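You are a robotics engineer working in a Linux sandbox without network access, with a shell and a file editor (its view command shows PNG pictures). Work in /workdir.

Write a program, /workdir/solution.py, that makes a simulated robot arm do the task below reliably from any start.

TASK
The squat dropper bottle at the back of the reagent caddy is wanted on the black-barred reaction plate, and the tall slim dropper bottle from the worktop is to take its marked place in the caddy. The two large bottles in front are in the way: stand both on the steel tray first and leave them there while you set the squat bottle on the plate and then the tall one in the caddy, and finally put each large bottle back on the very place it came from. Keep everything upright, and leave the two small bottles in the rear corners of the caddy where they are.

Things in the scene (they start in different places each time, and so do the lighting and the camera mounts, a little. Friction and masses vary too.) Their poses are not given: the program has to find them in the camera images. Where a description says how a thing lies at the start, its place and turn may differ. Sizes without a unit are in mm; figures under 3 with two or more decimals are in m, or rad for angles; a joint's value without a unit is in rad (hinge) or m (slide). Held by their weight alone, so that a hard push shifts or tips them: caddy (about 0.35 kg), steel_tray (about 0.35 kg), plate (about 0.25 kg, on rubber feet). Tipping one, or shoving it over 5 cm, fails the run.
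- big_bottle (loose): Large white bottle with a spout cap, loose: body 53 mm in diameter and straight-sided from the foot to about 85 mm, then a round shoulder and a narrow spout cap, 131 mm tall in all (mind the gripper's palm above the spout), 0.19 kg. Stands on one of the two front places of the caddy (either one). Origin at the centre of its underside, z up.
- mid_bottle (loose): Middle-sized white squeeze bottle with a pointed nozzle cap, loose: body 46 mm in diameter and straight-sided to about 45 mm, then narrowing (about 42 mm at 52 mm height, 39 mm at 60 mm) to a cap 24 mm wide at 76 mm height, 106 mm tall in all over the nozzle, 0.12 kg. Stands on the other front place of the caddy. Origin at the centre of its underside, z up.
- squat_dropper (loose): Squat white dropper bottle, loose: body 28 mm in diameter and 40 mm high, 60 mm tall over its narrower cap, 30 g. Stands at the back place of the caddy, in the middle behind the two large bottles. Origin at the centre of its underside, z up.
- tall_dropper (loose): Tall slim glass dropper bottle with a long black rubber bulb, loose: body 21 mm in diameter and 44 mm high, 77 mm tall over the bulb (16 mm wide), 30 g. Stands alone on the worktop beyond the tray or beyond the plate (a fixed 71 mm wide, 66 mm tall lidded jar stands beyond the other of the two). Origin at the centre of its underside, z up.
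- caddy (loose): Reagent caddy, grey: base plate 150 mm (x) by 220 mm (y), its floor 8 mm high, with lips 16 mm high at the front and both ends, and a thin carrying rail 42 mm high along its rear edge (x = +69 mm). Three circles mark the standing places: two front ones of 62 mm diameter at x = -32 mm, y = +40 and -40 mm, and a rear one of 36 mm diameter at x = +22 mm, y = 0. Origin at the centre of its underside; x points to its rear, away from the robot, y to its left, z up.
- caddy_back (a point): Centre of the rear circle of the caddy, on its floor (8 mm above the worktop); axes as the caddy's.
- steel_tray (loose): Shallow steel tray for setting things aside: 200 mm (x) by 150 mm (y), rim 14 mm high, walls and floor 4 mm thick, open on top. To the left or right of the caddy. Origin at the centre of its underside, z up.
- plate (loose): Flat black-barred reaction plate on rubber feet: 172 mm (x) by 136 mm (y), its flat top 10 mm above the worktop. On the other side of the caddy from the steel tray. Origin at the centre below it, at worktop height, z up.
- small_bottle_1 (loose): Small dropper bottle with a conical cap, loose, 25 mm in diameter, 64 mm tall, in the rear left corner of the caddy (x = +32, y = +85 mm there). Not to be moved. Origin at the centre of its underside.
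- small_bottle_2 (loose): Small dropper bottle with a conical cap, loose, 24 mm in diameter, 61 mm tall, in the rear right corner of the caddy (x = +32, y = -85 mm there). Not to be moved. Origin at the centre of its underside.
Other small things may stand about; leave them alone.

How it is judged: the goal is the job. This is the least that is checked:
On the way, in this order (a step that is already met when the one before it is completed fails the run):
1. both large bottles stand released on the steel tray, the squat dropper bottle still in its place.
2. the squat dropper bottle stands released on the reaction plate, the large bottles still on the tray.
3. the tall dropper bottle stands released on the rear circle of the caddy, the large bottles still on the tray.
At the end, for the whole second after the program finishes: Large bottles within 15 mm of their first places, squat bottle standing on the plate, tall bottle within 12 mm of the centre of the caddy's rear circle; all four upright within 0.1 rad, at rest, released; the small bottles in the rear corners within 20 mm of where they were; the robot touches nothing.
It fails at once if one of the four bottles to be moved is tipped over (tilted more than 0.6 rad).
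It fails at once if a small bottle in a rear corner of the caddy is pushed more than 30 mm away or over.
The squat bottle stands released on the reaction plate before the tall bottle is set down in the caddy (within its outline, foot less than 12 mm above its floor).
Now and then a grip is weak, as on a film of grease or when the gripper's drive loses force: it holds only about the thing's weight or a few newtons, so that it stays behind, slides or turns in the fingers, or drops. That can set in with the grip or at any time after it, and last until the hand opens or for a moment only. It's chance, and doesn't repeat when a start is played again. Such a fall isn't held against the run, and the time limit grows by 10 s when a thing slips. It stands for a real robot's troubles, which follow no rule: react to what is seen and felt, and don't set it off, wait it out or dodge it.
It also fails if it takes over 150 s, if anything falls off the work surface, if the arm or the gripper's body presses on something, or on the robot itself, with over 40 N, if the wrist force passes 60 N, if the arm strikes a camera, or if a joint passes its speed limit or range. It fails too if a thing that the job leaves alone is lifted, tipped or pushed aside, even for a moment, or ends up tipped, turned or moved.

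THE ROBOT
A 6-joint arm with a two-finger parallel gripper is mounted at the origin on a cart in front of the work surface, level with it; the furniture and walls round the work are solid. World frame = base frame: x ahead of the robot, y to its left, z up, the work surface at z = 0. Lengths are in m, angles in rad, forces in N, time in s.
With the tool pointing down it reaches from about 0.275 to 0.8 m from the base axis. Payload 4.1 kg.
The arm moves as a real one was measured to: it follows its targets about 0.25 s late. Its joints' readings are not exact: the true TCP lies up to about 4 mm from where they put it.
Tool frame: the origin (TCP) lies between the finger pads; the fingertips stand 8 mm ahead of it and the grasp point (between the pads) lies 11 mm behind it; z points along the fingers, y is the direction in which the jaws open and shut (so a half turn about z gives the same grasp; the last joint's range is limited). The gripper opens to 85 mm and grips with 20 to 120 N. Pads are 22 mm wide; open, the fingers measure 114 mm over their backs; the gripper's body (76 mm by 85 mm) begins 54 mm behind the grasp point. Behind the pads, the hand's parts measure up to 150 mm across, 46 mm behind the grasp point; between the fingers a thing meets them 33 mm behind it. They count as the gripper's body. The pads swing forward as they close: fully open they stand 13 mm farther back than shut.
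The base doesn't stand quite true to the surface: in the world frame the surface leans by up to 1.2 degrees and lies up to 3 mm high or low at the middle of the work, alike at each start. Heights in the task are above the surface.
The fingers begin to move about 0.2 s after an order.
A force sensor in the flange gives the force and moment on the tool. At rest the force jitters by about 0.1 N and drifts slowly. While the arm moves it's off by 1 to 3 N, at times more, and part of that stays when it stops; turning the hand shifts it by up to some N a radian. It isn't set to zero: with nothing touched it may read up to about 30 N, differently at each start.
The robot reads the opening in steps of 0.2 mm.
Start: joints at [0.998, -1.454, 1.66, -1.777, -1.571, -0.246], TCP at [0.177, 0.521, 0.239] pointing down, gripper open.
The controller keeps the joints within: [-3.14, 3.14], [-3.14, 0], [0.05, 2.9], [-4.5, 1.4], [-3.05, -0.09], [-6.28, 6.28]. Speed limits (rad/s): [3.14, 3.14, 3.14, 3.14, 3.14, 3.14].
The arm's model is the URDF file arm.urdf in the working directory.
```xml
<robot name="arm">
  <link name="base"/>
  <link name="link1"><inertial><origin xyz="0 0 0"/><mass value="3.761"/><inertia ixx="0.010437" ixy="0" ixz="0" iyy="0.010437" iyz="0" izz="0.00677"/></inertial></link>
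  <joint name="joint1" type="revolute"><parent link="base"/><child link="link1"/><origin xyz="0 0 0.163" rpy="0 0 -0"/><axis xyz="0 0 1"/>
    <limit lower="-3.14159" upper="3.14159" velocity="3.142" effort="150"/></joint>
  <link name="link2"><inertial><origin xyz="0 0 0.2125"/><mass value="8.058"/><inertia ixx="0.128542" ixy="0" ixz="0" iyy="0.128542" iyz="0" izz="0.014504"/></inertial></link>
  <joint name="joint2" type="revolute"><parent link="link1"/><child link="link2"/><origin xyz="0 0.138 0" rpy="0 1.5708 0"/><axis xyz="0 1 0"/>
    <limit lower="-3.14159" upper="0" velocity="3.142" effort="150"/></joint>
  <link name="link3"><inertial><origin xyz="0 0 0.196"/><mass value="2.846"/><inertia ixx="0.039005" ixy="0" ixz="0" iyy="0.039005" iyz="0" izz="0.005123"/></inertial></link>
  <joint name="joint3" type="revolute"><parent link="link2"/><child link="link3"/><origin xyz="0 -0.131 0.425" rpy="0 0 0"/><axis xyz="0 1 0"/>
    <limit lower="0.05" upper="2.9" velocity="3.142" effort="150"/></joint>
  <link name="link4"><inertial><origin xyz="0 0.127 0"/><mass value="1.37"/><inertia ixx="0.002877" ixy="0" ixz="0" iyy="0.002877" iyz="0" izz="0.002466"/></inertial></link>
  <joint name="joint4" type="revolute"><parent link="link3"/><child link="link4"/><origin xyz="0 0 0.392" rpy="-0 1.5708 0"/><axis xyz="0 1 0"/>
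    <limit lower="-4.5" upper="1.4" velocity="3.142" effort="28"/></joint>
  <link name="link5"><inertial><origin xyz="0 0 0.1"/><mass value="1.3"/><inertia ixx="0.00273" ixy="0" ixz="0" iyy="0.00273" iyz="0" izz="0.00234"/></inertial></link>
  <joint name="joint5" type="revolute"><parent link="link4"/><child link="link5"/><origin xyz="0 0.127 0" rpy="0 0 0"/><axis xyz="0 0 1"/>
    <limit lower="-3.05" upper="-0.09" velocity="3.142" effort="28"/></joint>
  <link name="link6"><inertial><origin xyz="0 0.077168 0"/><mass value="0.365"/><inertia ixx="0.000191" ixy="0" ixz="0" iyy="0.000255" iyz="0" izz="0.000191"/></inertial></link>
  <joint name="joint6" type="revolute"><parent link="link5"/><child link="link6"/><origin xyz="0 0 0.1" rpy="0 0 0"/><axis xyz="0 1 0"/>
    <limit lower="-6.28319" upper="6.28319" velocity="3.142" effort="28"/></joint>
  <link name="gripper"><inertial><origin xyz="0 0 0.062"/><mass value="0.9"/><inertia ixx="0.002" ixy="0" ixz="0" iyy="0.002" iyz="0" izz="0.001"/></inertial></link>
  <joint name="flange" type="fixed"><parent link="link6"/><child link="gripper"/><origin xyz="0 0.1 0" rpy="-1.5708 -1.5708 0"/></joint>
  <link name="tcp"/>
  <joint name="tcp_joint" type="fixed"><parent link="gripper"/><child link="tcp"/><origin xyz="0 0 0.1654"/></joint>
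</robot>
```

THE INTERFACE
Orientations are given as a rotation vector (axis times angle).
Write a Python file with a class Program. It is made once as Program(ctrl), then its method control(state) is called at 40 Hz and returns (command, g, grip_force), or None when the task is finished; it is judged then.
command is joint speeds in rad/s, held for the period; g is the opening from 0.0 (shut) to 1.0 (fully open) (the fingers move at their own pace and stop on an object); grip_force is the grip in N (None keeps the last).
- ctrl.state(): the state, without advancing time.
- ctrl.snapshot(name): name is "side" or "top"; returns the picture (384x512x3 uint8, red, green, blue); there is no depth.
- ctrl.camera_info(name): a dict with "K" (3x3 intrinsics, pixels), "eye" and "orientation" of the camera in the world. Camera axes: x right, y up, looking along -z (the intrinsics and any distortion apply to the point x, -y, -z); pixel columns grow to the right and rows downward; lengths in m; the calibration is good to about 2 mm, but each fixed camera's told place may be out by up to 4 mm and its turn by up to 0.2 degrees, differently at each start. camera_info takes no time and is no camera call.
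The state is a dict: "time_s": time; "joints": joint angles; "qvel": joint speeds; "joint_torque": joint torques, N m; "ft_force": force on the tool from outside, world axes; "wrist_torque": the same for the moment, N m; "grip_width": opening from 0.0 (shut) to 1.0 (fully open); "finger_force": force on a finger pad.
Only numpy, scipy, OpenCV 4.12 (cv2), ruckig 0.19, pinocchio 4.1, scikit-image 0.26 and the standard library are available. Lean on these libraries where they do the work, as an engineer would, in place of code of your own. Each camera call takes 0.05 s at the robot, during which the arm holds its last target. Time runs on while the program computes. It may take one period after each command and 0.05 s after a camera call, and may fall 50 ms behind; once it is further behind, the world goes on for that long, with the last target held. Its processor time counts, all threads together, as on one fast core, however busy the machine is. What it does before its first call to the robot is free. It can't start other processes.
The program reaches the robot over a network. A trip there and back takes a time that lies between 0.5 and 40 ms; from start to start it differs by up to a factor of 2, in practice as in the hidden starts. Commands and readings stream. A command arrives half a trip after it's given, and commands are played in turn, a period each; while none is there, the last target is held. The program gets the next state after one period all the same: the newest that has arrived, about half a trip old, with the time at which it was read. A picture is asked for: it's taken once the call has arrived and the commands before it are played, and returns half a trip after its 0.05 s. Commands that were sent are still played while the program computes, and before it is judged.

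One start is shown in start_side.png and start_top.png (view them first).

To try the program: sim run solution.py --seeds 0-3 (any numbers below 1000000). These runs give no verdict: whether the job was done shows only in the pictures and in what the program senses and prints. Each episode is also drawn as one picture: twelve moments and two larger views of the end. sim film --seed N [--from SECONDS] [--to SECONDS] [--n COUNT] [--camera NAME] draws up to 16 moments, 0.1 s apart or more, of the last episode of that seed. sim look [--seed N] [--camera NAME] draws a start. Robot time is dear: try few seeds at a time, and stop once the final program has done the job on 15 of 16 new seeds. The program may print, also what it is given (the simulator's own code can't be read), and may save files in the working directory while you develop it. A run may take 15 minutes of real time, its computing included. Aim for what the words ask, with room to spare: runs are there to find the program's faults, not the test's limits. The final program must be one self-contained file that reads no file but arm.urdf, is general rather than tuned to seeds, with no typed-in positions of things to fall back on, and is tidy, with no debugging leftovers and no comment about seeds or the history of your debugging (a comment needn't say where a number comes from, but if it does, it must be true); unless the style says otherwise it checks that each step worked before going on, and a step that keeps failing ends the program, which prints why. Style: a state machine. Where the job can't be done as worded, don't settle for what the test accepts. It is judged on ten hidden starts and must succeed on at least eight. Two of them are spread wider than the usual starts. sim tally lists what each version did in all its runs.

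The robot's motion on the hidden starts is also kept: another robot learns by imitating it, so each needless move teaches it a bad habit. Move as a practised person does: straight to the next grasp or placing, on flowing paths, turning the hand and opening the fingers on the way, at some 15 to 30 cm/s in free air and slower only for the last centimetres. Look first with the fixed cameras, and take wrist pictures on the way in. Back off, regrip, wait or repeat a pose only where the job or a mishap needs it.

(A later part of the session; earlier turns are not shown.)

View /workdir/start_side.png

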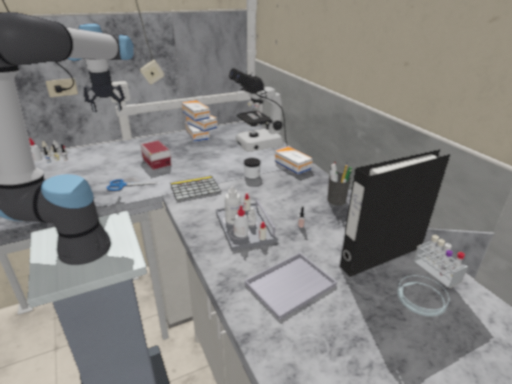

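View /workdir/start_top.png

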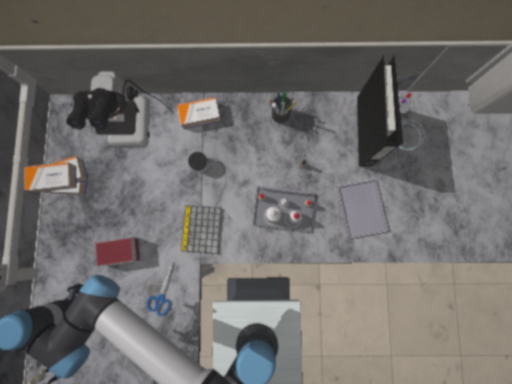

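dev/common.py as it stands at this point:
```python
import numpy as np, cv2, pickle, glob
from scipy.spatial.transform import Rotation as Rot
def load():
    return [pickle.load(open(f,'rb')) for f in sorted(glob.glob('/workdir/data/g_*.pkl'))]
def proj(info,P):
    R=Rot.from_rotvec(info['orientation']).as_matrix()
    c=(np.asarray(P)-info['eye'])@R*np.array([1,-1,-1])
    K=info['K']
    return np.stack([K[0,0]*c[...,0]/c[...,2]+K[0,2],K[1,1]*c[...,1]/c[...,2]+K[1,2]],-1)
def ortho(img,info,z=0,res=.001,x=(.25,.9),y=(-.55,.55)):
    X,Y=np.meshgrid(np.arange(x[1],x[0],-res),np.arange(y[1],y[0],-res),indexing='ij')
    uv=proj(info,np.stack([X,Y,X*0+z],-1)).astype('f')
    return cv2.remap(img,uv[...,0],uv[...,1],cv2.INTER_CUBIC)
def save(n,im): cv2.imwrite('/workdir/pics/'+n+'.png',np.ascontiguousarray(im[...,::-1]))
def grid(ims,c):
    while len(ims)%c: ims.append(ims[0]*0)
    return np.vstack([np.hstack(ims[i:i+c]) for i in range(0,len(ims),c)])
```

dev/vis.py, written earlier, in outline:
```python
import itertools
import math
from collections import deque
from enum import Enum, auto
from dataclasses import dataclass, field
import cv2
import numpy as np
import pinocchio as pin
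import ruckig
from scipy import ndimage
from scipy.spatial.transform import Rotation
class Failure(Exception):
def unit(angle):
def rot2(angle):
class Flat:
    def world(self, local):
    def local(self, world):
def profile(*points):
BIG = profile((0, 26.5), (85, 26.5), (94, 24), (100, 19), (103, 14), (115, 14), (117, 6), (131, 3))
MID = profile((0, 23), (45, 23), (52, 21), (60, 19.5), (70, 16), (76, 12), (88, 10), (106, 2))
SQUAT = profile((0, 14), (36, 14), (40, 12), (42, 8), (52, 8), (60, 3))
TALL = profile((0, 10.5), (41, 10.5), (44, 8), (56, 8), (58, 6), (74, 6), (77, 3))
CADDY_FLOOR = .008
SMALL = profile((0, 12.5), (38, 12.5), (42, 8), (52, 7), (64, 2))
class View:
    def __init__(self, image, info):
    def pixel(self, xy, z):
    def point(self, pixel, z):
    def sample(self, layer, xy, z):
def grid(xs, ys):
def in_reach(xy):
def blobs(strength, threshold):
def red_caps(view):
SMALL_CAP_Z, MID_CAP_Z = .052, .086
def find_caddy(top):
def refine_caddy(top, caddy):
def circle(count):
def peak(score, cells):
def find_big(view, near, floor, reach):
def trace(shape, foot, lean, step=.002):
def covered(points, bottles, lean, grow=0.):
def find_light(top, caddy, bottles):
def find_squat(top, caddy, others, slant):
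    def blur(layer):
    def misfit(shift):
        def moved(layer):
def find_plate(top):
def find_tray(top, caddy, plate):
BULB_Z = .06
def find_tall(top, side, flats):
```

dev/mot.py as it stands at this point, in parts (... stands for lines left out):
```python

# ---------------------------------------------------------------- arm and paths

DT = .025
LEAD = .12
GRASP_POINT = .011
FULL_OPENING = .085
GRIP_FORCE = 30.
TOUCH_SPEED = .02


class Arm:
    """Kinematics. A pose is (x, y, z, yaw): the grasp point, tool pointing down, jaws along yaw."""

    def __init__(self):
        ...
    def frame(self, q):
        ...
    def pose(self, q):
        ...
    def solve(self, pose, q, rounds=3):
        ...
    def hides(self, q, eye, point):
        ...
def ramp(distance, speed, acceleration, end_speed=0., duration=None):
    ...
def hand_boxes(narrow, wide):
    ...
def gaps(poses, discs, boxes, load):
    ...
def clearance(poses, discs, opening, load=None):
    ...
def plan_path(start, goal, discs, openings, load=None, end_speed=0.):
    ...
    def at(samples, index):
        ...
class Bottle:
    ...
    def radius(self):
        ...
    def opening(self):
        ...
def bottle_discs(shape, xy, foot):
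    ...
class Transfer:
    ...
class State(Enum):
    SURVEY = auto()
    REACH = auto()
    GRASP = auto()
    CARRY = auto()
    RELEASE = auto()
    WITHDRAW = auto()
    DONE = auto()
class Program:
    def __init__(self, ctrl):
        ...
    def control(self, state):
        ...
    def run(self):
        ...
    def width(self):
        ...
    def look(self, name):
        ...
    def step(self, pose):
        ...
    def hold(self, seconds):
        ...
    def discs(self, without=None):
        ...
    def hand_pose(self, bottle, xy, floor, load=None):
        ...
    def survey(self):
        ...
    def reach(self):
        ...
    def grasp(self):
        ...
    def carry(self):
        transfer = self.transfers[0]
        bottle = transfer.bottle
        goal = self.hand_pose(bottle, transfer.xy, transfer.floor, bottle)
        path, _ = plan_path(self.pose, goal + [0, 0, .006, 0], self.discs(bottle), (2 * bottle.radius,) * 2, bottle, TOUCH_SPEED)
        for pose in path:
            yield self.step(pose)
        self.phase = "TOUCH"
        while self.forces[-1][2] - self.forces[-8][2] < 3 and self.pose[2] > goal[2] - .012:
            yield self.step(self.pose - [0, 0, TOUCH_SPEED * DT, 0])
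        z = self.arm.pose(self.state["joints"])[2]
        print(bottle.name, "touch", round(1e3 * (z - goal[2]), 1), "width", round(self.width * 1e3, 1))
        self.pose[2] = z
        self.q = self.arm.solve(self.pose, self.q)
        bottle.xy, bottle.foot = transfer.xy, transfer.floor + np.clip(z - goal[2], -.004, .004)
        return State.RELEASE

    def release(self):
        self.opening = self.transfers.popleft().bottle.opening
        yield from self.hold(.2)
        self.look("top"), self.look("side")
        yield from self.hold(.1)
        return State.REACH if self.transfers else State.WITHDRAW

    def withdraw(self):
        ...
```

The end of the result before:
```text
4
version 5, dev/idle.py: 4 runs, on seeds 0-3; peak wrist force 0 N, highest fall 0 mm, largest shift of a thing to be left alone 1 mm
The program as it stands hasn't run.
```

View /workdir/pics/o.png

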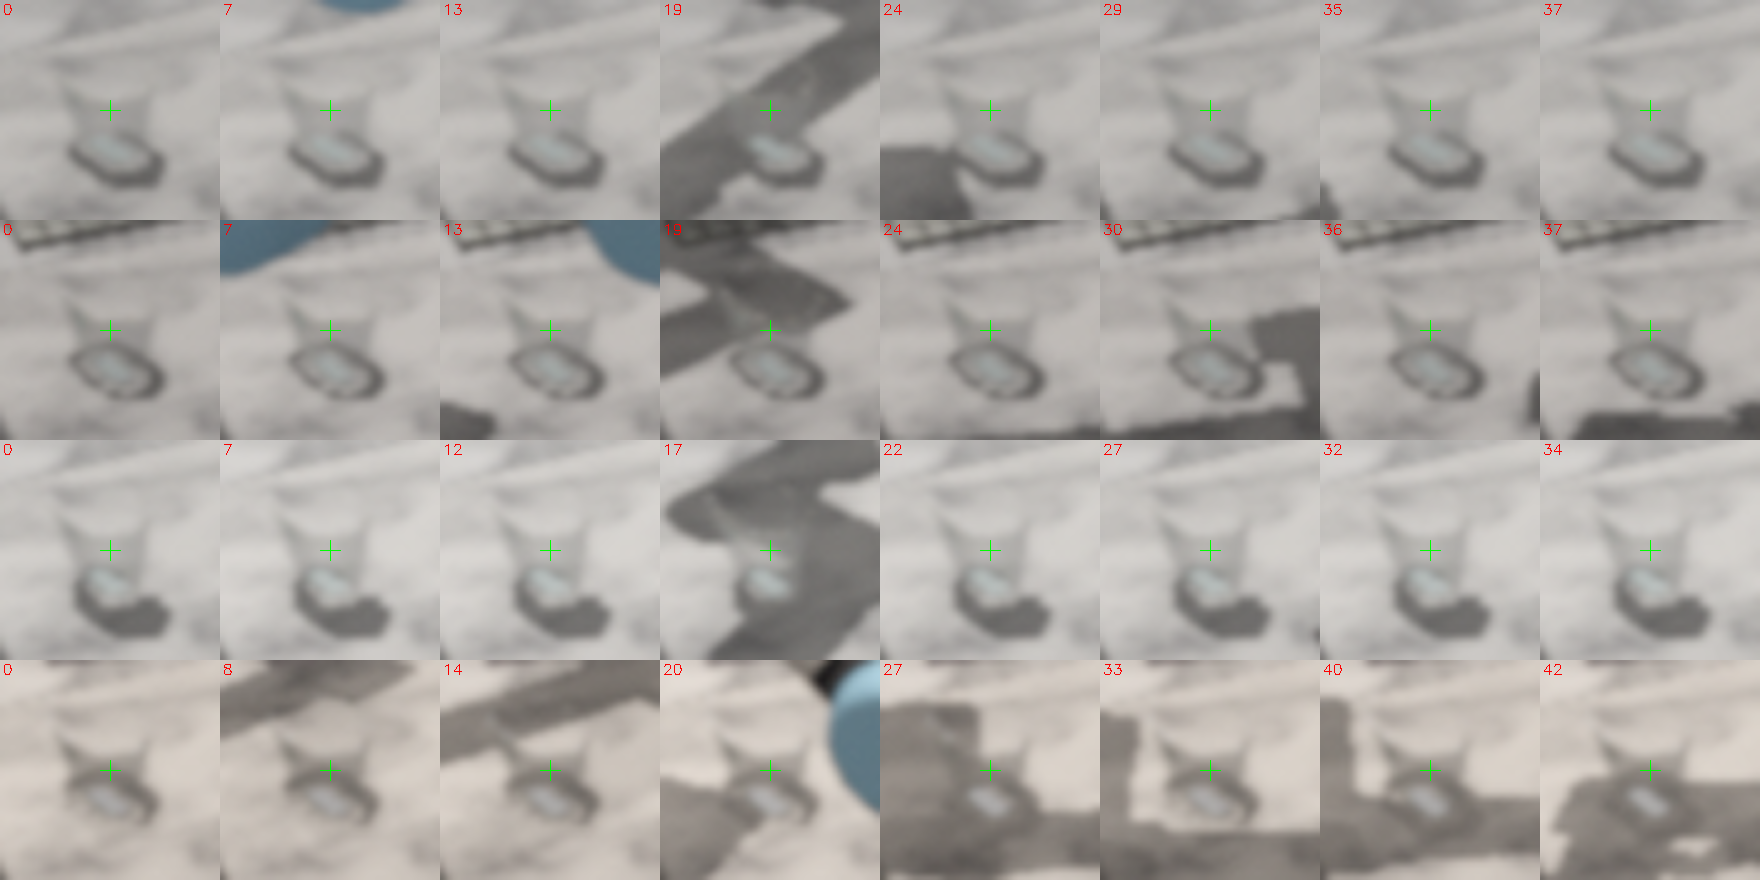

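```bash
cd /workdir/dev; cat > tall.py <<'E'
from common import load,save,grid as G
from vis import *
np.set_printoptions(precision=1,suppress=True,linewidth=220)
ims=[]
for d in load():
    top,side=View(d['top'][0],d['top_info']),View(d['side'][0],d['side_info'])
    caddy,sm,mid=find_caddy(top);plate=find_plate(top)
    T=find_tall(top,side,[(caddy,(.085,.115)),(plate,(.09,.07))])
    print([(t[0],t[1],int(t[2]),(t[3]*1e3).round().tolist()) for t in T[:4]])
    xy=T[0][3]
    for v,im in((top,d['top'][0]),(side,d['side'][0])):
        u,w=np.int32(v.pixel(xy,.04));Z=8
        I=cv2.resize(im[w-16:w+16,u-16:u+16],None,fx=Z,fy=Z,interpolation=cv2.INTER_CUBIC)
        for z in(0,.044,.06,.077): cv2.circle(I,tuple(np.int32((v.pixel(xy,z)-[u-16,w-16]+.5)*Z).tolist()),2,(0,255,0),-1)
        ims.append(I)
save('o',G(ims,8))
E
python3 tall.py
python3 - <<'E'
s=open('vis.py').read()+open('mot.py').read()
s=s.replace("GRIP_FORCE = 30.","GRIP_FORCE = 20.")
s=s.replace("while self.forces[-1][2] - self.forces[-8][2] < 3 and self.pose[2] > goal[2] - .012:","f0=self.forces[-8][2]\n        while self.forces[-1][2] - f0 < 48 and self.pose[2] > goal[2] - .014:\n            print(round(1e3*(self.arm.pose(self.state['joints'])[2]-goal[2]),1),round(self.forces[-1][2]-f0),end=' | ') if self.forces[-1][2]-f0>3 else 0")
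s=s.replace("State.REACH if self.transfers else","State.REACH if len(self.transfers)>2 else")
open('press.py','w').write(s)
E
cd ..; sim run dev/press.py --seeds 3; sim tally | tail -2
```

View /workdir/pics/o.png

```text
[(1.06, 0.79, 11, [592.0, 263.0]), (0.92, 0.02, 11, [771.0, 406.0]), (0.68, 0.2, 50, [350.0, 427.0]), (0.65, 0.15, 7, [800.0, 265.0])]
[(1.24, 0.83, 8, [649.0, -170.0]), (1.01, 0.02, 10, [764.0, 409.0]), (0.71, 0.04, 40, [343.0, 431.0]), (0.55, 0.09, 1, [656.0, -384.0])]
[(1.16, 0.82, 11, [686.0, 139.0]), (0.81, 0.21, 23, [656.0, -395.0]), (0.95, 0.04, 10, [767.0, 403.0]), (0.83, 0.1, 35, [344.0, 423.0])]
[(1.2, 0.76, 14, [624.0, 282.0]), (1.06, 0.14, 35, [772.0, 409.0]), (0.89, 0.29, 53, [346.0, 428.0]), (0.53, 0.07, 42, [811.0, 179.0])]
[(1.46, 0.63, 26, [578.0, 325.0]), (1.01, 0.02, 19, [764.0, 405.0]), (0.96, 0.03, 15, [646.0, -389.0]), (-0.13, 0.35, 6, [649.0, -439.0])]
[(1.15, 0.87, 15, [644.0, 152.0]), (0.79, 0.38, 16, [655.0, -393.0]), (1.07, 0.09, 14, [766.0, 405.0]), (0.66, 0.22, 50, [340.0, 426.0])]
[(0.88, 1.17, 7, [540.0, -272.0]), (0.93, 0.06, 13, [768.0, 405.0]), (0.53, 0.3, 51, [800.0, 249.0]), (0.66, 0.15, 34, [338.0, 425.0])]
[(1.38, 0.72, 19, [540.0, 253.0]), (1.01, 0.17, 49, [340.0, 427.0]), (1.13, 0.01, 17, [768.0, 408.0]), (0.69, 0.27, 59, [802.0, 248.0])]
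[(0.77, 0.42, 4, [559.0, 156.0]), (0.8, 0.17, 6, [649.0, -387.0]), (0.77, 0.08, 8, [767.0, 406.0]), (0.43, 0.16, 6, [360.0, 430.0])]
[(1.2, 0.28, 18, [628.0, 154.0]), (1.13, 0.09, 16, [646.0, -391.0]), (0.99, 0.06, 54, [344.0, 427.0]), (0.96, 0.03, 20, [767.0, 406.0])]
[(1.2, 0.92, 12, [622.0, -327.0]), (1.05, 0.18, 56, [347.0, 429.0]), (0.66, 0.54, 4, [607.0, -315.0]), (0.84, 0.05, 17, [663.0, -391.0])]
[(1.27, 0.57, 17, [642.0, 272.0]), (0.96, 0.11, 20, [759.0, 405.0]), (0.93, 0.1, 56, [337.0, 425.0]), (0.46, 0.13, 5, [790.0, 269.0])]
[(1.11, 1.04, 12, [683.0, -202.0]), (1.01, 0.01, 15, [769.0, 407.0]), (0.83, 0.17, 39, [345.0, 430.0]), (0.72, 0.27, 59, [803.0, 245.0])]
[(0.99, 0.89, 9, [677.0, -165.0]), (0.88, 0.03, 9, [764.0, 411.0]), (0.62, 0.08, 14, [649.0, -385.0]), (0.34, 0.32, 13, [655.0, -437.0])]
[(0.9, 0.7, 13, [627.0, 346.0]), (0.77, 0.02, 8, [770.0, 406.0]), (0.53, 0.25, 6, [363.0, 429.0]), (0.52, 0.09, 13, [325.0, 424.0])]
[(0.8, 1.11, 8, [528.0, -192.0]), (0.59, 0.33, 52, [800.0, 248.0]), (0.84, 0.02, 12, [766.0, 408.0]), (0.45, 0.24, 14, [825.0, -79.0])]
seed 3: ran (28.17 s, 0.38 s of it while the program computed)
  peaks (forces smoothed over 0.04 s; joint_speed as a share of its limit): {'wrist_N': 57.15, 'joint_speed': 0.35}
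  printed:
    big bottle 0.022
    big bottle 0.022
    -2.1 12 | -2.3 20 | -2.4 24 | -2.5 31 | -2.6 37 | -2.7 41 | -2.9 42 | -3.0 46 | big bottle touch -3.2 width 51.6
    mid bottle 0.022
    mid bottle 0.022
    -2.2 10 | -2.4 16 | -2.5 21 | -2.7 26 | -2.8 31 | -2.9 33 | -3.1 40 | -3.2 45 | -3.4 45 | mid bottle touch -3.6 width 41.9
    squat dropper 0.01139502626219089
    squat dropper 0.022
    2.6 10 | 2.4 19 | 2.3 24 | 2.1 30 | 2.0 36 | 1.9 40 | 1.8 46 | 1.7 45 | squat dropper touch 1.5 width 26.4
    tall dropper 0.022
    tall dropper 0.010028354778297034
    -1.9 13 | -2.1 19 | -2.2 24 | -2.3 29 | -2.4 34 | -2.5 37 | -2.6 43 | -2.8 45 | tall dropper touch -2.9 width 19.2
seed 3 drawn, picture: /workdir/pics/film_32_3.png
1 run
version 6, dev/press.py: 1 runs, on seeds 3; peak wrist force 57 N, highest fall 0 mm, largest shift of a thing to be left alone 338 mm
The program as it stands hasn't run.
```

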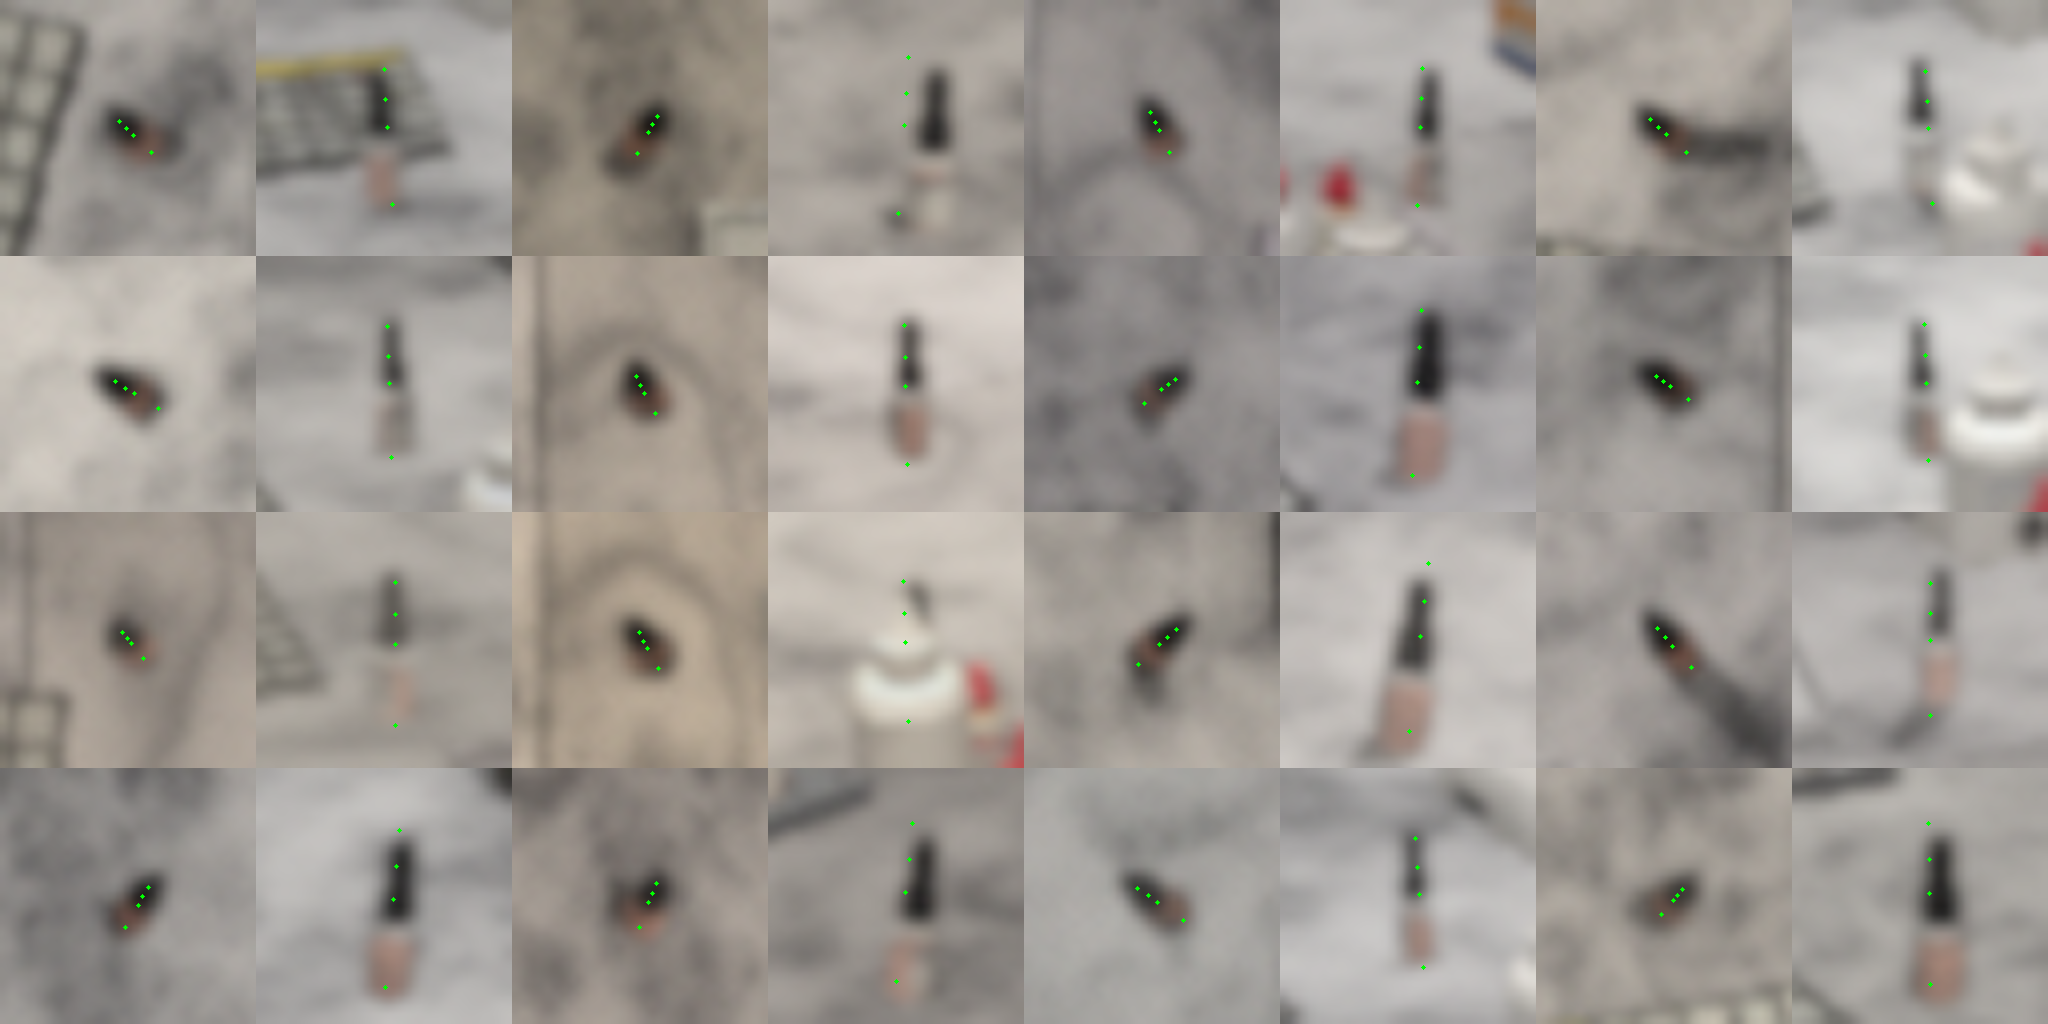

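```bash
cd /workdir; cat > solution.py <<'E'
"""Exchanges the dropper bottles in the reagent caddy, parking the two large bottles on the tray meanwhile.

The fixed cameras find everything at the start. A state machine then works through six transfers, each
checked by the finger opening, by the force at set-down and by the next picture that shows the bottle.
Places of things are kept as the top camera sees them; `bias` is that camera's offset from the arm, learnt
from the bottles that the arm has set down.
"""
import itertools
import math
import os
from collections import deque
from dataclasses import dataclass
from enum import Enum, auto

import cv2
import numpy as np
import pinocchio as pin
import ruckig
from scipy import ndimage
from scipy.spatial.transform import Rotation

cv2.setNumThreads(1)


class Failure(Exception):
    """The job cannot go on; the message says why."""


# ---------------------------------------------------------------- geometry

def unit(angle):
    return np.array([math.cos(angle), math.sin(angle)])


def rot2(angle):
    c, s = unit(angle)
    return np.array([[c, -s], [s, c]])


def grid(xs, ys):
    return np.stack(np.meshgrid(xs, ys, indexing="ij"), axis=-1)


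def square(half, step):
    axis = np.arange(-round(half / step), round(half / step) + 1) * step
    return grid(axis, axis)


def circle(count):
    return np.array([unit(2 * math.pi * i / count) for i in range(count)])


def peak(score, cells):
    return cells[np.unravel_index(score.argmax(), score.shape)]


def distance(a, b):
    return np.linalg.norm(np.asarray(a)[..., :2] - np.asarray(b)[..., :2], axis=-1)


def in_reach(xy, limit=.88):
    return (xy[..., 0] > .28) & (np.abs(xy[..., 1]) < .6) & (distance(xy, (0, 0)) < limit)


def worktop(xy):
    """Height of the worktop in the base frame; its lean was measured by touch."""
    return .008 * xy[1]


def profile(*points):
    """A bottle's outline, from (height, radius) in mm to rows of heights and radii in m."""
    return np.array(points, float).T / 1000


BIG = profile((0, 26.5), (85, 26.5), (94, 24), (100, 19), (103, 14), (115, 14), (117, 6), (131, 3))
MID = profile((0, 23), (45, 23), (52, 21), (60, 19.5), (70, 16), (76, 12), (88, 10), (106, 2))
SQUAT = profile((0, 14), (36, 14), (40, 12), (42, 8), (52, 8), (60, 3))
TALL = profile((0, 10.5), (41, 10.5), (44, 8), (56, 8), (58, 6), (74, 6), (77, 3))
SMALL = profile((0, 12.5), (38, 12.5), (42, 8), (52, 7), (64, 2))
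SMALL_CAP_HEIGHT, MID_CAP_HEIGHT, BULB_HEIGHT = .052, .086, .06

CADDY_FLOOR = .008
CADDY_BACK = (.022, 0)
CADDY_CIRCLES = [((-.032, .04), .031), ((-.032, -.04), .031), (CADDY_BACK, .018)]


@dataclass
class Flat:
    """A flat rectangular thing on the worktop."""
    xy: np.ndarray
    yaw: float
    half = (0, 0)
    floor = 0.

    def world(self, local):
        return self.xy + np.asarray(local) @ rot2(self.yaw).T

    def local(self, world):
        return (np.asarray(world) - self.xy) @ rot2(self.yaw)

    def inset(self, xy):
        """How far inside the outline a point lies; negative outside."""
        return (self.half - np.abs(self.local(xy))).min(axis=-1)


class Caddy(Flat):
    half, floor = (.075, .11), CADDY_FLOOR


class Tray(Flat):
    half, floor = (.1, .075), .004


class Plate(Flat):
    half, floor = (.086, .068), .01


def bottle_discs(shape, xy, foot):
    """A bottle as obstacles: rows of (x, y, radius, height of the top)."""
    heights, radii = shape
    return [[*xy, radius, foot + height] for radius, height in zip(radii[:-1], heights[1:])]


# ---------------------------------------------------------------- seeing

class View:
    """One picture with the camera that took it."""

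    def __init__(self, image, info):
        self.rgb = image.astype(np.float32)
        self.light = cv2.transform(self.rgb, np.full((1, 3), 1 / 3))
        self.grey = np.log(self.light + 8)
        self.K = np.asarray(info["K"])
        self.eye = np.asarray(info["eye"], float)
        self.R = Rotation.from_rotvec(info["orientation"]).as_matrix() * [1, -1, -1]

    def pixel(self, xy, z):
        c = (np.asarray(xy) - self.eye[:2]) @ self.R[:2] + (z - self.eye[2]) * self.R[2]
        return c[..., :2] / c[..., 2:] * self.K[[0, 1], [0, 1]] + self.K[:2, 2]

    def point(self, pixel, z):
        ray = (np.asarray(pixel) - self.K[:2, 2]) / self.K[[0, 1], [0, 1]] @ self.R[:, :2].T + self.R[:, 2]
        return self.eye[:2] + ray[..., :2] / ray[..., 2:] * (z - self.eye[2])

    def lean(self, xy):
        """Sideways run of the line of sight from a point on the worktop, per unit of height."""
        return (self.eye[:2] - xy) / self.eye[2]

    def sample(self, layer, xy, z):
        uv = self.pixel(xy, z).astype(np.float32)
        values = cv2.remap(layer, uv.reshape(-1, uv.shape[-2], 2), None, cv2.INTER_CUBIC,
                           borderMode=cv2.BORDER_REPLICATE)
        return values.reshape(uv.shape[:-1])


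def blobs(strength, threshold):
    """(weighted centre, pixels) of each connected region above the threshold."""
    labels, _ = ndimage.label(strength > threshold, np.ones((3, 3)))
    for index, box in enumerate(ndimage.find_objects(labels), 1):
        rows, cols = np.nonzero(labels[box] == index)
        rows, cols = rows + box[0].start, cols + box[1].start
        pixels = np.c_[cols, rows]
        yield np.average(pixels, axis=0, weights=strength[rows, cols] - threshold), pixels


def red_caps(view):
    r, g, b = cv2.split(view.rgb)
    return [centre for centre, pixels in blobs((r - np.maximum(g, b)) / (r + 10), .3) if 4 <= len(pixels) <= 90]


def find_caddy(top):
    """The caddy, its two corner bottles and the mid bottle, from the pattern of their three red caps."""
    caps = [cap for cap in red_caps(top) if in_reach(top.point(cap, .06))]
    low = [top.point(cap, CADDY_FLOOR + SMALL_CAP_HEIGHT) for cap in caps]
    high = [top.point(cap, CADDY_FLOOR + MID_CAP_HEIGHT) for cap in caps]
    least, found = .05, None
    for left, right, mid in itertools.permutations(range(len(caps)), 3):
        across = low[left] - low[right]
        yaw = math.atan2(-across[0], across[1])
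        caddy = Caddy((low[left] + low[right]) / 2 - .032 * unit(yaw), yaw)
        x, y = caddy.local(high[mid])
        misfit = 2 * abs(np.linalg.norm(across) - .17) + .5 * math.hypot(x + .032, abs(y) - .045)
        if across[1] > 0 and misfit < least:
            least, found = misfit, (caddy, [low[left], low[right]], high[mid])
    if found is None:
        raise Failure("the red caps of the bottles in the caddy are not seen")
    return fit_lips(top, found[0]), found[1], found[2]


def fit_lips(top, caddy):
    """Refines the caddy's pose on its lips, which show as dark lines."""
    ridge = np.clip(cv2.GaussianBlur(top.grey, (0, 0), 1.5) - cv2.GaussianBlur(top.grey, (0, 0), .6), -.04, .04)
    lips = np.vstack([np.linspace((-.074, -.1), (-.074, .1), 48),
                      np.linspace((-.07, .109), (.01, .109), 24), np.linspace((-.07, -.109), (.01, -.109), 24)])
    shifts = square(.006, .001).reshape(-1, 2)
    fits = []
    for turn in np.linspace(-.05, .05, 7):
        score = top.sample(ridge, caddy.world(lips @ rot2(turn).T + shifts[:, None]), .012).mean(axis=1)
        score -= 150 * (shifts ** 2).sum(axis=1) + turn ** 2
        fits.append((score.max(), Caddy(caddy.world(peak(score, shifts)), caddy.yaw + turn)))
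    return max(fits, key=lambda fit: fit[0])[1]


def find_big(top, near):
    """The big bottle in the caddy: its shoulder is a bright ring with a sharp outer edge."""
    for half, step in ((.03, .003), (.003, .0005)):
        cells = near + square(half, step)
        inner, outer = (top.sample(top.grey, cells[..., None, :] + radius * circle(32), CADDY_FLOOR + .088)
                        for radius in (.0225, .0295))
        score = np.tanh((inner - outer) / .3).mean(axis=-1)
        near = peak(score, cells)
    if score.max() < .25:
        raise Failure("the big bottle is not seen in the caddy")
    return near


def find_plate(top):
    """The plate lies beside its yellow edge strip, on the side that has the black bars."""
    r, g, b = cv2.split(top.rgb)
    least, found = .06, None
    for _, pixels in blobs((np.minimum(r, g) - b - np.abs(r - g)) / (g + 10), .25):
        points = top.point(pixels, Plate.floor)
        if len(pixels) > 60 and in_reach(points.mean(axis=0)):
            spread, axes = np.linalg.eigh(np.cov(points.T))
            misfit = abs(math.sqrt(12 * spread[1]) - 2 * Plate.half[0]) + math.sqrt(abs(spread[0]))
            if misfit < least:
                least, found = misfit, (points.mean(axis=0), math.atan(axes[1, 1] / axes[0, 1]))
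    if found is None:
        raise Failure("the reaction plate is not seen")
    strip, yaw = found
    inner = grid(np.linspace(-.07, .07, 36), np.linspace(-.04, .04, 21))
    return max((Plate(strip + side * .059 * unit(yaw + math.pi / 2), yaw) for side in (1, -1)),
               key=lambda plate: np.abs(cv2.Laplacian(top.sample(top.grey, plate.world(inner), plate.floor), -1)).mean())


def find_tray(top, caddy, plate):
    """The tray is a smooth rectangle with an edge all round, across the caddy from the plate."""
    side = -np.sign(caddy.local(plate.xy)[1])
    cells = square(.36, .004)
    inner = cells[28:-28, 28:-28]
    origin = caddy.xy + [-.07, side * .3]
    best, found = 0., None
    for yaw in np.radians(np.arange(-44, 45, 4)):
        frame = Flat(origin, yaw)
        dx, dy = (np.minimum(np.abs(g), .03) for g in np.gradient(top.sample(top.grey, frame.world(cells), .008)))
        ends, flanks = cv2.blur(dx, (33, 3)), cv2.blur(dy, (3, 45))
        edges = np.roll(ends, 25, 0) + np.roll(ends, -25, 0) + np.roll(flanks, 19, 1) + np.roll(flanks, -19, 1)
        score = (edges / 4 - 2 * cv2.blur(np.hypot(dx, dy), (31, 43)))[28:-28, 28:-28]
        points = frame.world(inner)
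        score[~in_reach(points, .82) | (side * caddy.local(points)[..., 1] < .14)] = -1
        if score.max() > best:
            best, found = score.max(), Tray(peak(score, points), yaw)
    if found is None:
        raise Failure("the steel tray is not seen")
    return found


def find_tall(top, side, flats):
    """The tall dropper: from above a lone black spot with a brown body under it, from the side a thin dark stroke."""
    red = np.log(top.rgb[..., 0] + 8)
    brown = red - np.log(top.rgb[..., 1] + 8)
    dark = cv2.morphologyEx(red, cv2.MORPH_BLACKHAT, cv2.getStructuringElement(cv2.MORPH_ELLIPSE, (11, 11)))
    stroke = cv2.morphologyEx(side.grey, cv2.MORPH_BLACKHAT, np.ones((1, 11), np.uint8))
    nearest = min(flat.xy[0] for flat in flats)
    best, found = .6, None
    for _, pixels in blobs(dark, .45):
        depth = dark[pixels[:, 1], pixels[:, 0]]
        centre = np.average(pixels, axis=0, weights=np.maximum(depth - .55 * depth.max(), 0))
        xy = top.point(centre, BULB_HEIGHT)
        if not in_reach(xy, .84) or xy[0] < nearest - .05 or any(flat.inset(xy) > 0 for flat in flats):
            continue
        ring = xy + .028 * circle(20)
        lone = np.percentile(top.sample(red, ring, BULB_HEIGHT), 15) - red[pixels[:, 1], pixels[:, 0]].min()
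        tint = top.sample(brown, xy[None], .025)[0] - np.median(top.sample(brown, ring, BULB_HEIGHT))
        upright = np.mean([side.sample(stroke, xy + square(.012, .003), z) for z in (.052, .06, .068)], axis=0).max()
        score = lone + upright + 3 * min(tint, .15)
        print('tall',(xy*1e3).round(),round(float(score),2),round(float(lone),2),round(float(upright),2),round(float(tint),2)) if score>.5 else 0 #DEV
        if score > best:
            best, found = score, top.point(centre, BULB_HEIGHT + worktop(xy))
    if found is None:
        raise Failure("the tall dropper bottle is not seen")
    return found


def find_dark_things(top):
    """Obstacle discs for the black-lidded jar and along the outline of large black things, taken to be tall."""
    rows = top.grey.shape[0]
    dark = np.median(top.grey[rows // 3:2 * rows // 3]) - top.grey
    dark = cv2.morphologyEx(dark, cv2.MORPH_OPEN, np.ones((7, 7), np.uint8))
    discs = []
    for centre, pixels in blobs(dark, .6):
        xy = top.point(centre, .066)
        if in_reach(xy) and .025 < distance(top.point(pixels, .066), xy).max() < .05:
            discs.append([*xy, .036, .066])
    for _, pixels in blobs(dark, 1.2):
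        if len(pixels) > 600:
            hull = cv2.convexHull(pixels.astype(np.int32))[:, 0]
            outline = np.vstack([np.linspace(a, b, 1 + int(distance(a, b) / 4))
                                 for a, b in zip(hull, np.roll(hull, 1, axis=0))])
            discs += [[*xy, .006, .35] for xy in top.point(outline, 0) if in_reach(xy) and xy[0] > .5]
    return np.array(discs).reshape(-1, 4)


def covered(points, bottles, lean, grow=0.):
    """Which points of the floor have one of the (xy, shape) bottles in the direction (lean, 1)."""
    hit = np.zeros(points.shape[:-1], bool)
    for xy, (heights, radii) in bottles:
        foot = points - xy
        height = np.interp(-.5 * radii[0], -radii, heights)
        z = np.clip(-(foot * lean).sum(axis=-1) / ((lean ** 2).sum(axis=-1) + 1e-9), 0, height)
        hit = hit | (((foot + lean * z[..., None]) ** 2).sum(axis=-1) < (np.interp(.85 * z, heights, radii) + grow) ** 2)
    return hit


def find_lamp(top, caddy, bottles):
    """The lean towards the lamp, from the bottles' shadows on the caddy's floor."""
    points = caddy.world(grid(np.arange(-.066, .05, .004), np.arange(-.1, .101, .004))).reshape(-1, 2)
    points = points[~covered(points, bottles, top.lean(points), .003)]
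    grey = top.sample(top.grey, points, CADDY_FLOOR)
    dark = np.clip(np.percentile(grey, 70) - grey, 0, .4)
    lamp = np.zeros(2)
    for half, step in ((1., .2), (.15, .05)):
        leans = lamp + square(half, step)
        shade = covered(points, bottles, leans[..., None, :])
        match = (shade * (dark - dark.mean())).sum(axis=-1) / np.sqrt(shade.sum(axis=-1) + 20)
        lamp = peak(match - .2 * (leans ** 2).sum(axis=-1), leans)
    return lamp


def render(shape, points, lean, lamp):
    """A bottle at the origin, seen along (lean, 1): outline, its cap, lamp shading, upward shading, shadow."""
    heights, radii = shape
    zs = np.arange(heights[-1], 0, -.002)
    rs = np.interp(zs, heights, radii)
    inside = (lean @ lean * zs + 2 * (points @ lean)[..., None]) * zs + (points ** 2).sum(axis=-1)[..., None] < rs ** 2
    hit, level = inside.any(axis=-1), inside.argmax(axis=-1)
    outward = points + lean * zs[level][..., None]
    slope = np.arctan(np.gradient(rs) / .002)[level]
    lit = (np.cos(slope) * (outward @ lamp) / (distance(outward, (0, 0)) + 1e-9) + np.sin(slope)) / math.hypot(*lamp, 1)
    shadow = covered(points, [(np.zeros(2), shape)], lamp) & ~hit
    return [hit, hit & (rs[level] < .77 * radii[0]), hit * np.maximum(lit, 0), hit * np.sin(slope), shadow]


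@dataclass
class Backdrop:
    """What the top camera would see without the loose bottles: the first picture, with the caddy's floor redrawn."""
    first: View
    caddy: Caddy
    lamp: np.ndarray
    tall_xy: np.ndarray

    def locate(self, top, shape, near, floor, reach, others):
        """Fits a standing bottle within reach of a place. Returns its xy and the share of the picture it explains."""
        step = .001 if shape[1, 0] < .02 else .0015
        lean, limit = top.lean(near), round(reach / step)
        half = shape[1, 0] + reach + .012 + .5 * shape[0, -1] * np.abs(lean).max()
        cells = square(half, step) - .5 * shape[0, -1] * lean
        points = near + cells
        stride = round(.003 / step)
        size = len(cells)

        def blur(layer):
            return cv2.GaussianBlur(np.float32(layer), (0, 0), .0033 / step)

        local = self.caddy.local(points)
        inside = (local[..., 0] > -.068) & (local[..., 0] < .056) & (np.abs(local[..., 1]) < .102)
        circles = np.any([np.abs(distance(local, centre) - radius) < .001 for centre, radius in CADDY_CIRCLES], axis=0)
        old = self.first.sample(self.first.light, points, floor)
        valid = ~covered(points, others, top.lean(points), .007)
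        valid &= ~covered(points, [(self.tall_xy, TALL)], top.lean(points), .005)
        if top is self.first:
            valid &= inside
        keep = np.zeros_like(valid)
        keep[::stride, ::stride] = valid[::stride, ::stride]
        rows, cols = np.nonzero(keep)
        seen = top.sample(top.light, points, floor)[keep]
        texture = np.where(inside, 1, old / old.mean())[keep]
        ground = np.c_[texture * ~inside[keep], inside[keep], blur(circles)[keep],
                       texture * blur(covered(points, others, self.lamp))[keep]]
        sprite = np.dstack([blur(layer) for layer in render(shape, cells, lean, self.lamp)])

        def misfit(basis):
            weights = np.linalg.solve(basis.T @ basis + 1e-3 * np.eye(basis.shape[1]), basis.T @ seen)
            return np.mean((basis @ weights - seen) ** 2)

        def misfit_at(shift):
            moved = sprite[np.clip(rows - shift[0], 0, size - 1), np.clip(cols - shift[1], 0, size - 1)]
            return misfit(np.c_[ground * (1 - moved[:, :1]), moved[:, :4], moved[:, 4] * texture])

        shift = min(itertools.product(range(-limit + 1, limit, 3), repeat=2), key=misfit_at)
        shift = min(itertools.product(*(range(s - 2, s + 3) for s in shift)), key=misfit_at)
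        return near + np.array(shift) * step, 1 - (misfit_at(shift) + 2) / (misfit(ground) + 2)
E
cat > dev/tv2.py <<'E'
import sys;sys.path.insert(0,'/workdir')
from common import load,save,grid as G
from solution import *
import time,glob,pickle
np.set_printoptions(precision=1,suppress=True,linewidth=220)
def survey(top,side):
    caddy,sm,mid=find_caddy(top)
    big=find_big(top,caddy.world([-.032,-.048*np.sign(caddy.local(mid)[1])]))
    plate=find_plate(top);tray=find_tray(top,caddy,plate);tall=find_tall(top,side,[caddy,plate,tray])
    oth=[(big,BIG),(mid,MID)]+[(p,SMALL) for p in sm]
    B=Backdrop(top,caddy,find_lamp(top,caddy,oth+[(caddy.world(CADDY_BACK),SQUAT)]),tall)
    sq,c=B.locate(top,SQUAT,caddy.world(CADDY_BACK),.008,.015,oth)
    return caddy,sm,mid,big,plate,tray,tall,B,sq,c
if __name__=='__main__':
  for d in load():
    t=time.process_time()
    caddy,sm,mid,big,plate,tray,tall,B,sq,c=survey(View(d['top'][0],d['top_info']),View(d['side'][0],d['side_info']))
    print('   ',round(time.process_time()-t,2),caddy.local(sq)*1e3,round(c,2),B.lamp*10,tray.xy*1e3,[ (x[:2]*1e3).round().tolist() for x in find_dark_things(B.first) if x[3]<.1],(find_dark_things(B.first)[:,3]>.1).sum())
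E
cd dev; python3 tv2.py
```

```text
tall [830. -88.] 0.52 0.29 0.1 0.04
tall [611. 291.] 0.69 0.21 0.46 0.01
tall [593. 264.] 2.17 0.94 0.78 0.2
tall [592. 298.] 0.63 0.14 0.49 -0.0
    0.23 [18.3 -6. ] 0.81 [0.  2.5] [ 526.7 -202.8] [[824.0, -112.0], [686.0, -195.0]] 18
tall [797. 230.] 0.6 0.33 0.25 0.01
tall [ 724. -392.] 0.62 0.26 0.07 0.1
tall [ 704. -420.] 0.69 0.2 0.04 0.19
tall [ 675. -404.] 0.83 0.64 0.15 0.01
tall [ 652. -434.] 0.56 0.13 0.46 -0.01
tall [ 650. -170.] 2.52 1.17 0.9 0.19
    0.17 [19.8 -0.5] 0.85 [ 1.5 -2. ] [ 517.3 -268.2] [[816.0, -85.0], [666.0, 278.0]] 19
tall [800. 240.] 0.55 0.21 0.33 0.0
tall [ 695. -427.] 0.59 0.3 0.09 0.07
tall [ 688. -427.] 0.51 0.23 0.1 0.06
tall [687. 140.] 2.38 1.07 0.86 0.17
tall [ 656. -395.] 0.8 0.53 0.25 0.01
    0.17 [ 7.8 -5.5] 0.68 [4.  2.5] [ 454.5 -307.2] [[648.0, -261.0]] 17
tall [827. -94.] 0.77 0.38 0.15 0.08
tall [ 667. -396.] 0.69 0.15 0.42 0.04
tall [ 648. -391.] 0.52 0.22 0.3 0.0
tall [625. 283.] 2.3 1.09 0.76 0.19
tall [486. 278.] 0.57 0.39 0.17 0.0
    0.16 [21.2  3.9] 0.81 [0. 5.] [ 534.9 -171.5] [[693.0, -194.0], [655.0, -564.0]] 17
tall [798. 222.] 0.6 0.25 0.32 0.01
tall [ 705. -413.] 0.62 0.34 0.04 0.08
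tall [ 706. -450.] 0.59 0.31 0.05 0.08
tall [ 669. -407.] 0.77 0.39 0.11 0.09
tall [ 662. -406.] 1.03 0.29 0.29 0.15
tall [580. 328.] 2.47 1.38 0.64 0.21
    0.18 [23.2 -0.8] 0.61 [-2.5  1. ] [ 435.  -231.5] [[612.0, -209.0]] 19
tall [802. 227.] 0.62 0.21 0.39 0.01
tall [ 696. -437.] 0.66 0.39 0.09 0.06
tall [ 656. -392.] 0.79 0.49 0.42 -0.04
tall [ 680. -413.] 0.6 0.13 0.13 0.11
tall [645. 152.] 2.43 1.1 0.88 0.19
    0.17 [23.5  4.2] 0.84 [-1. -2.] [509.7 303.1] [[641.0, -251.0], [318.0, 434.0]] 20
tall [ 541. -273.] 2.46 0.85 1.17 0.15
    0.17 [21.6 -8. ] 0.86 [2.5 0. ] [549.6 414.1] [[825.0, -94.0], [640.0, 224.0]] 10
tall [805. 228.] 0.5 0.22 0.27 0.0
tall [ 715. -398.] 0.79 0.37 0.02 0.14
tall [ 709. -407.] 0.51 0.04 0.02 0.22
tall [ 665. -398.] 0.96 0.67 0.17 0.04
tall [ 702. -401.] 0.51 0.05 0.01 0.2
tall [541. 254.] 2.52 1.36 0.71 0.18
    0.18 [22.7  2.1] 0.66 [-0.5 -1.5] [ 578.3 -272.7] [[656.0, -79.0]] 18
tall [828. -90.] 0.56 0.24 0.08 0.08
tall [559. 157.] 1.53 0.75 0.42 0.12
    0.16 [23.4  3.3] 0.82 [-1. -2.] [ 525.4 -287. ] [[683.0, -245.0]] 16
tall [ 715. -395.] 0.54 0.51 0.02 0.0
tall [ 703. -395.] 0.52 0.45 0.17 -0.03
tall [ 699. -420.] 0.68 0.55 0.02 0.03
tall [ 684. -415.] 0.62 0.61 0.02 -0.0
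tall [ 649. -392.] 0.53 0.46 0.13 -0.02
tall [629. 154.] 1.88 1.15 0.29 0.15
    0.16 [23.9 -1.2] 0.64 [-1.5  2. ] [470.5 304.8] [[683.0, -203.0]] 17
tall [ 711. -397.] 0.51 0.33 0.02 0.05
tall [ 703. -398.] 0.64 0.24 0.02 0.13
tall [ 699. -427.] 0.59 0.23 0.03 0.11
tall [ 684. -397.] 0.61 0.32 0.02 0.09
tall [ 661. -416.] 0.56 0.33 0.17 0.02
tall [ 623. -327.] 2.51 1.13 0.93 0.22
    0.17 [20.5  4.2] 0.92 [3. 0.] [526.4 359.3] [[637.0, 233.0]] 18
tall [643. 272.] 2.2 1.18 0.57 0.28
tall [599. 232.] 0.62 0.55 0.09 -0.01
    0.16 [21.6  6.1] 0.78 [5.  4.5] [489.2 343.9] [[647.0, -222.0]] 19
tall [825. -93.] 0.76 0.45 0.11 0.07
tall [ 712. -410.] 0.5 0.38 0.08 0.02
tall [ 698. -418.] 0.56 0.42 0.07 0.02
tall [ 684. -202.] 2.56 1.04 1.06 0.24
tall [ 678. -387.] 0.55 0.24 0.31 -0.0
tall [ 679. -405.] 0.55 0.24 0.13 0.06
tall [ 653. -388.] 0.69 0.44 0.24 0.0
    0.17 [24.4  3.5] 0.64 [ 1. -2.] [ 486.5 -178.3] [[823.0, -87.0], [785.0, 94.0]] 17
tall [ 677. -165.] 2.27 0.95 0.87 0.18
tall [ 675. -150.] 1.04 0.38 0.62 0.01
tall [ 649. -385.] 0.58 0.51 0.09 -0.01
tall [ 655. -437.] 0.53 -0.1 0.6 0.01
    0.16 [25.5  2.4] 0.75 [-2.5 -2. ] [521.6 342.9] [[739.0, 334.0]] 17
tall [798. 253.] 0.58 0.36 0.24 -0.01
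tall [627. 346.] 1.98 0.83 0.7 0.16
    0.17 [29.7  3. ] 0.6 [3.5 0.5] [ 575.4 -170.7] [[525.0, -392.0]] 11
tall [802. 233.] 0.51 0.16 0.33 0.01
tall [ 528. -192.] 2.33 0.76 1.15 0.14
    0.16 [22.3  3.1] 0.74 [ 0.  -2.5] [559.2 344.7] [[867.0, -120.0], [823.0, -85.0], [724.0, 299.0]] 16
```

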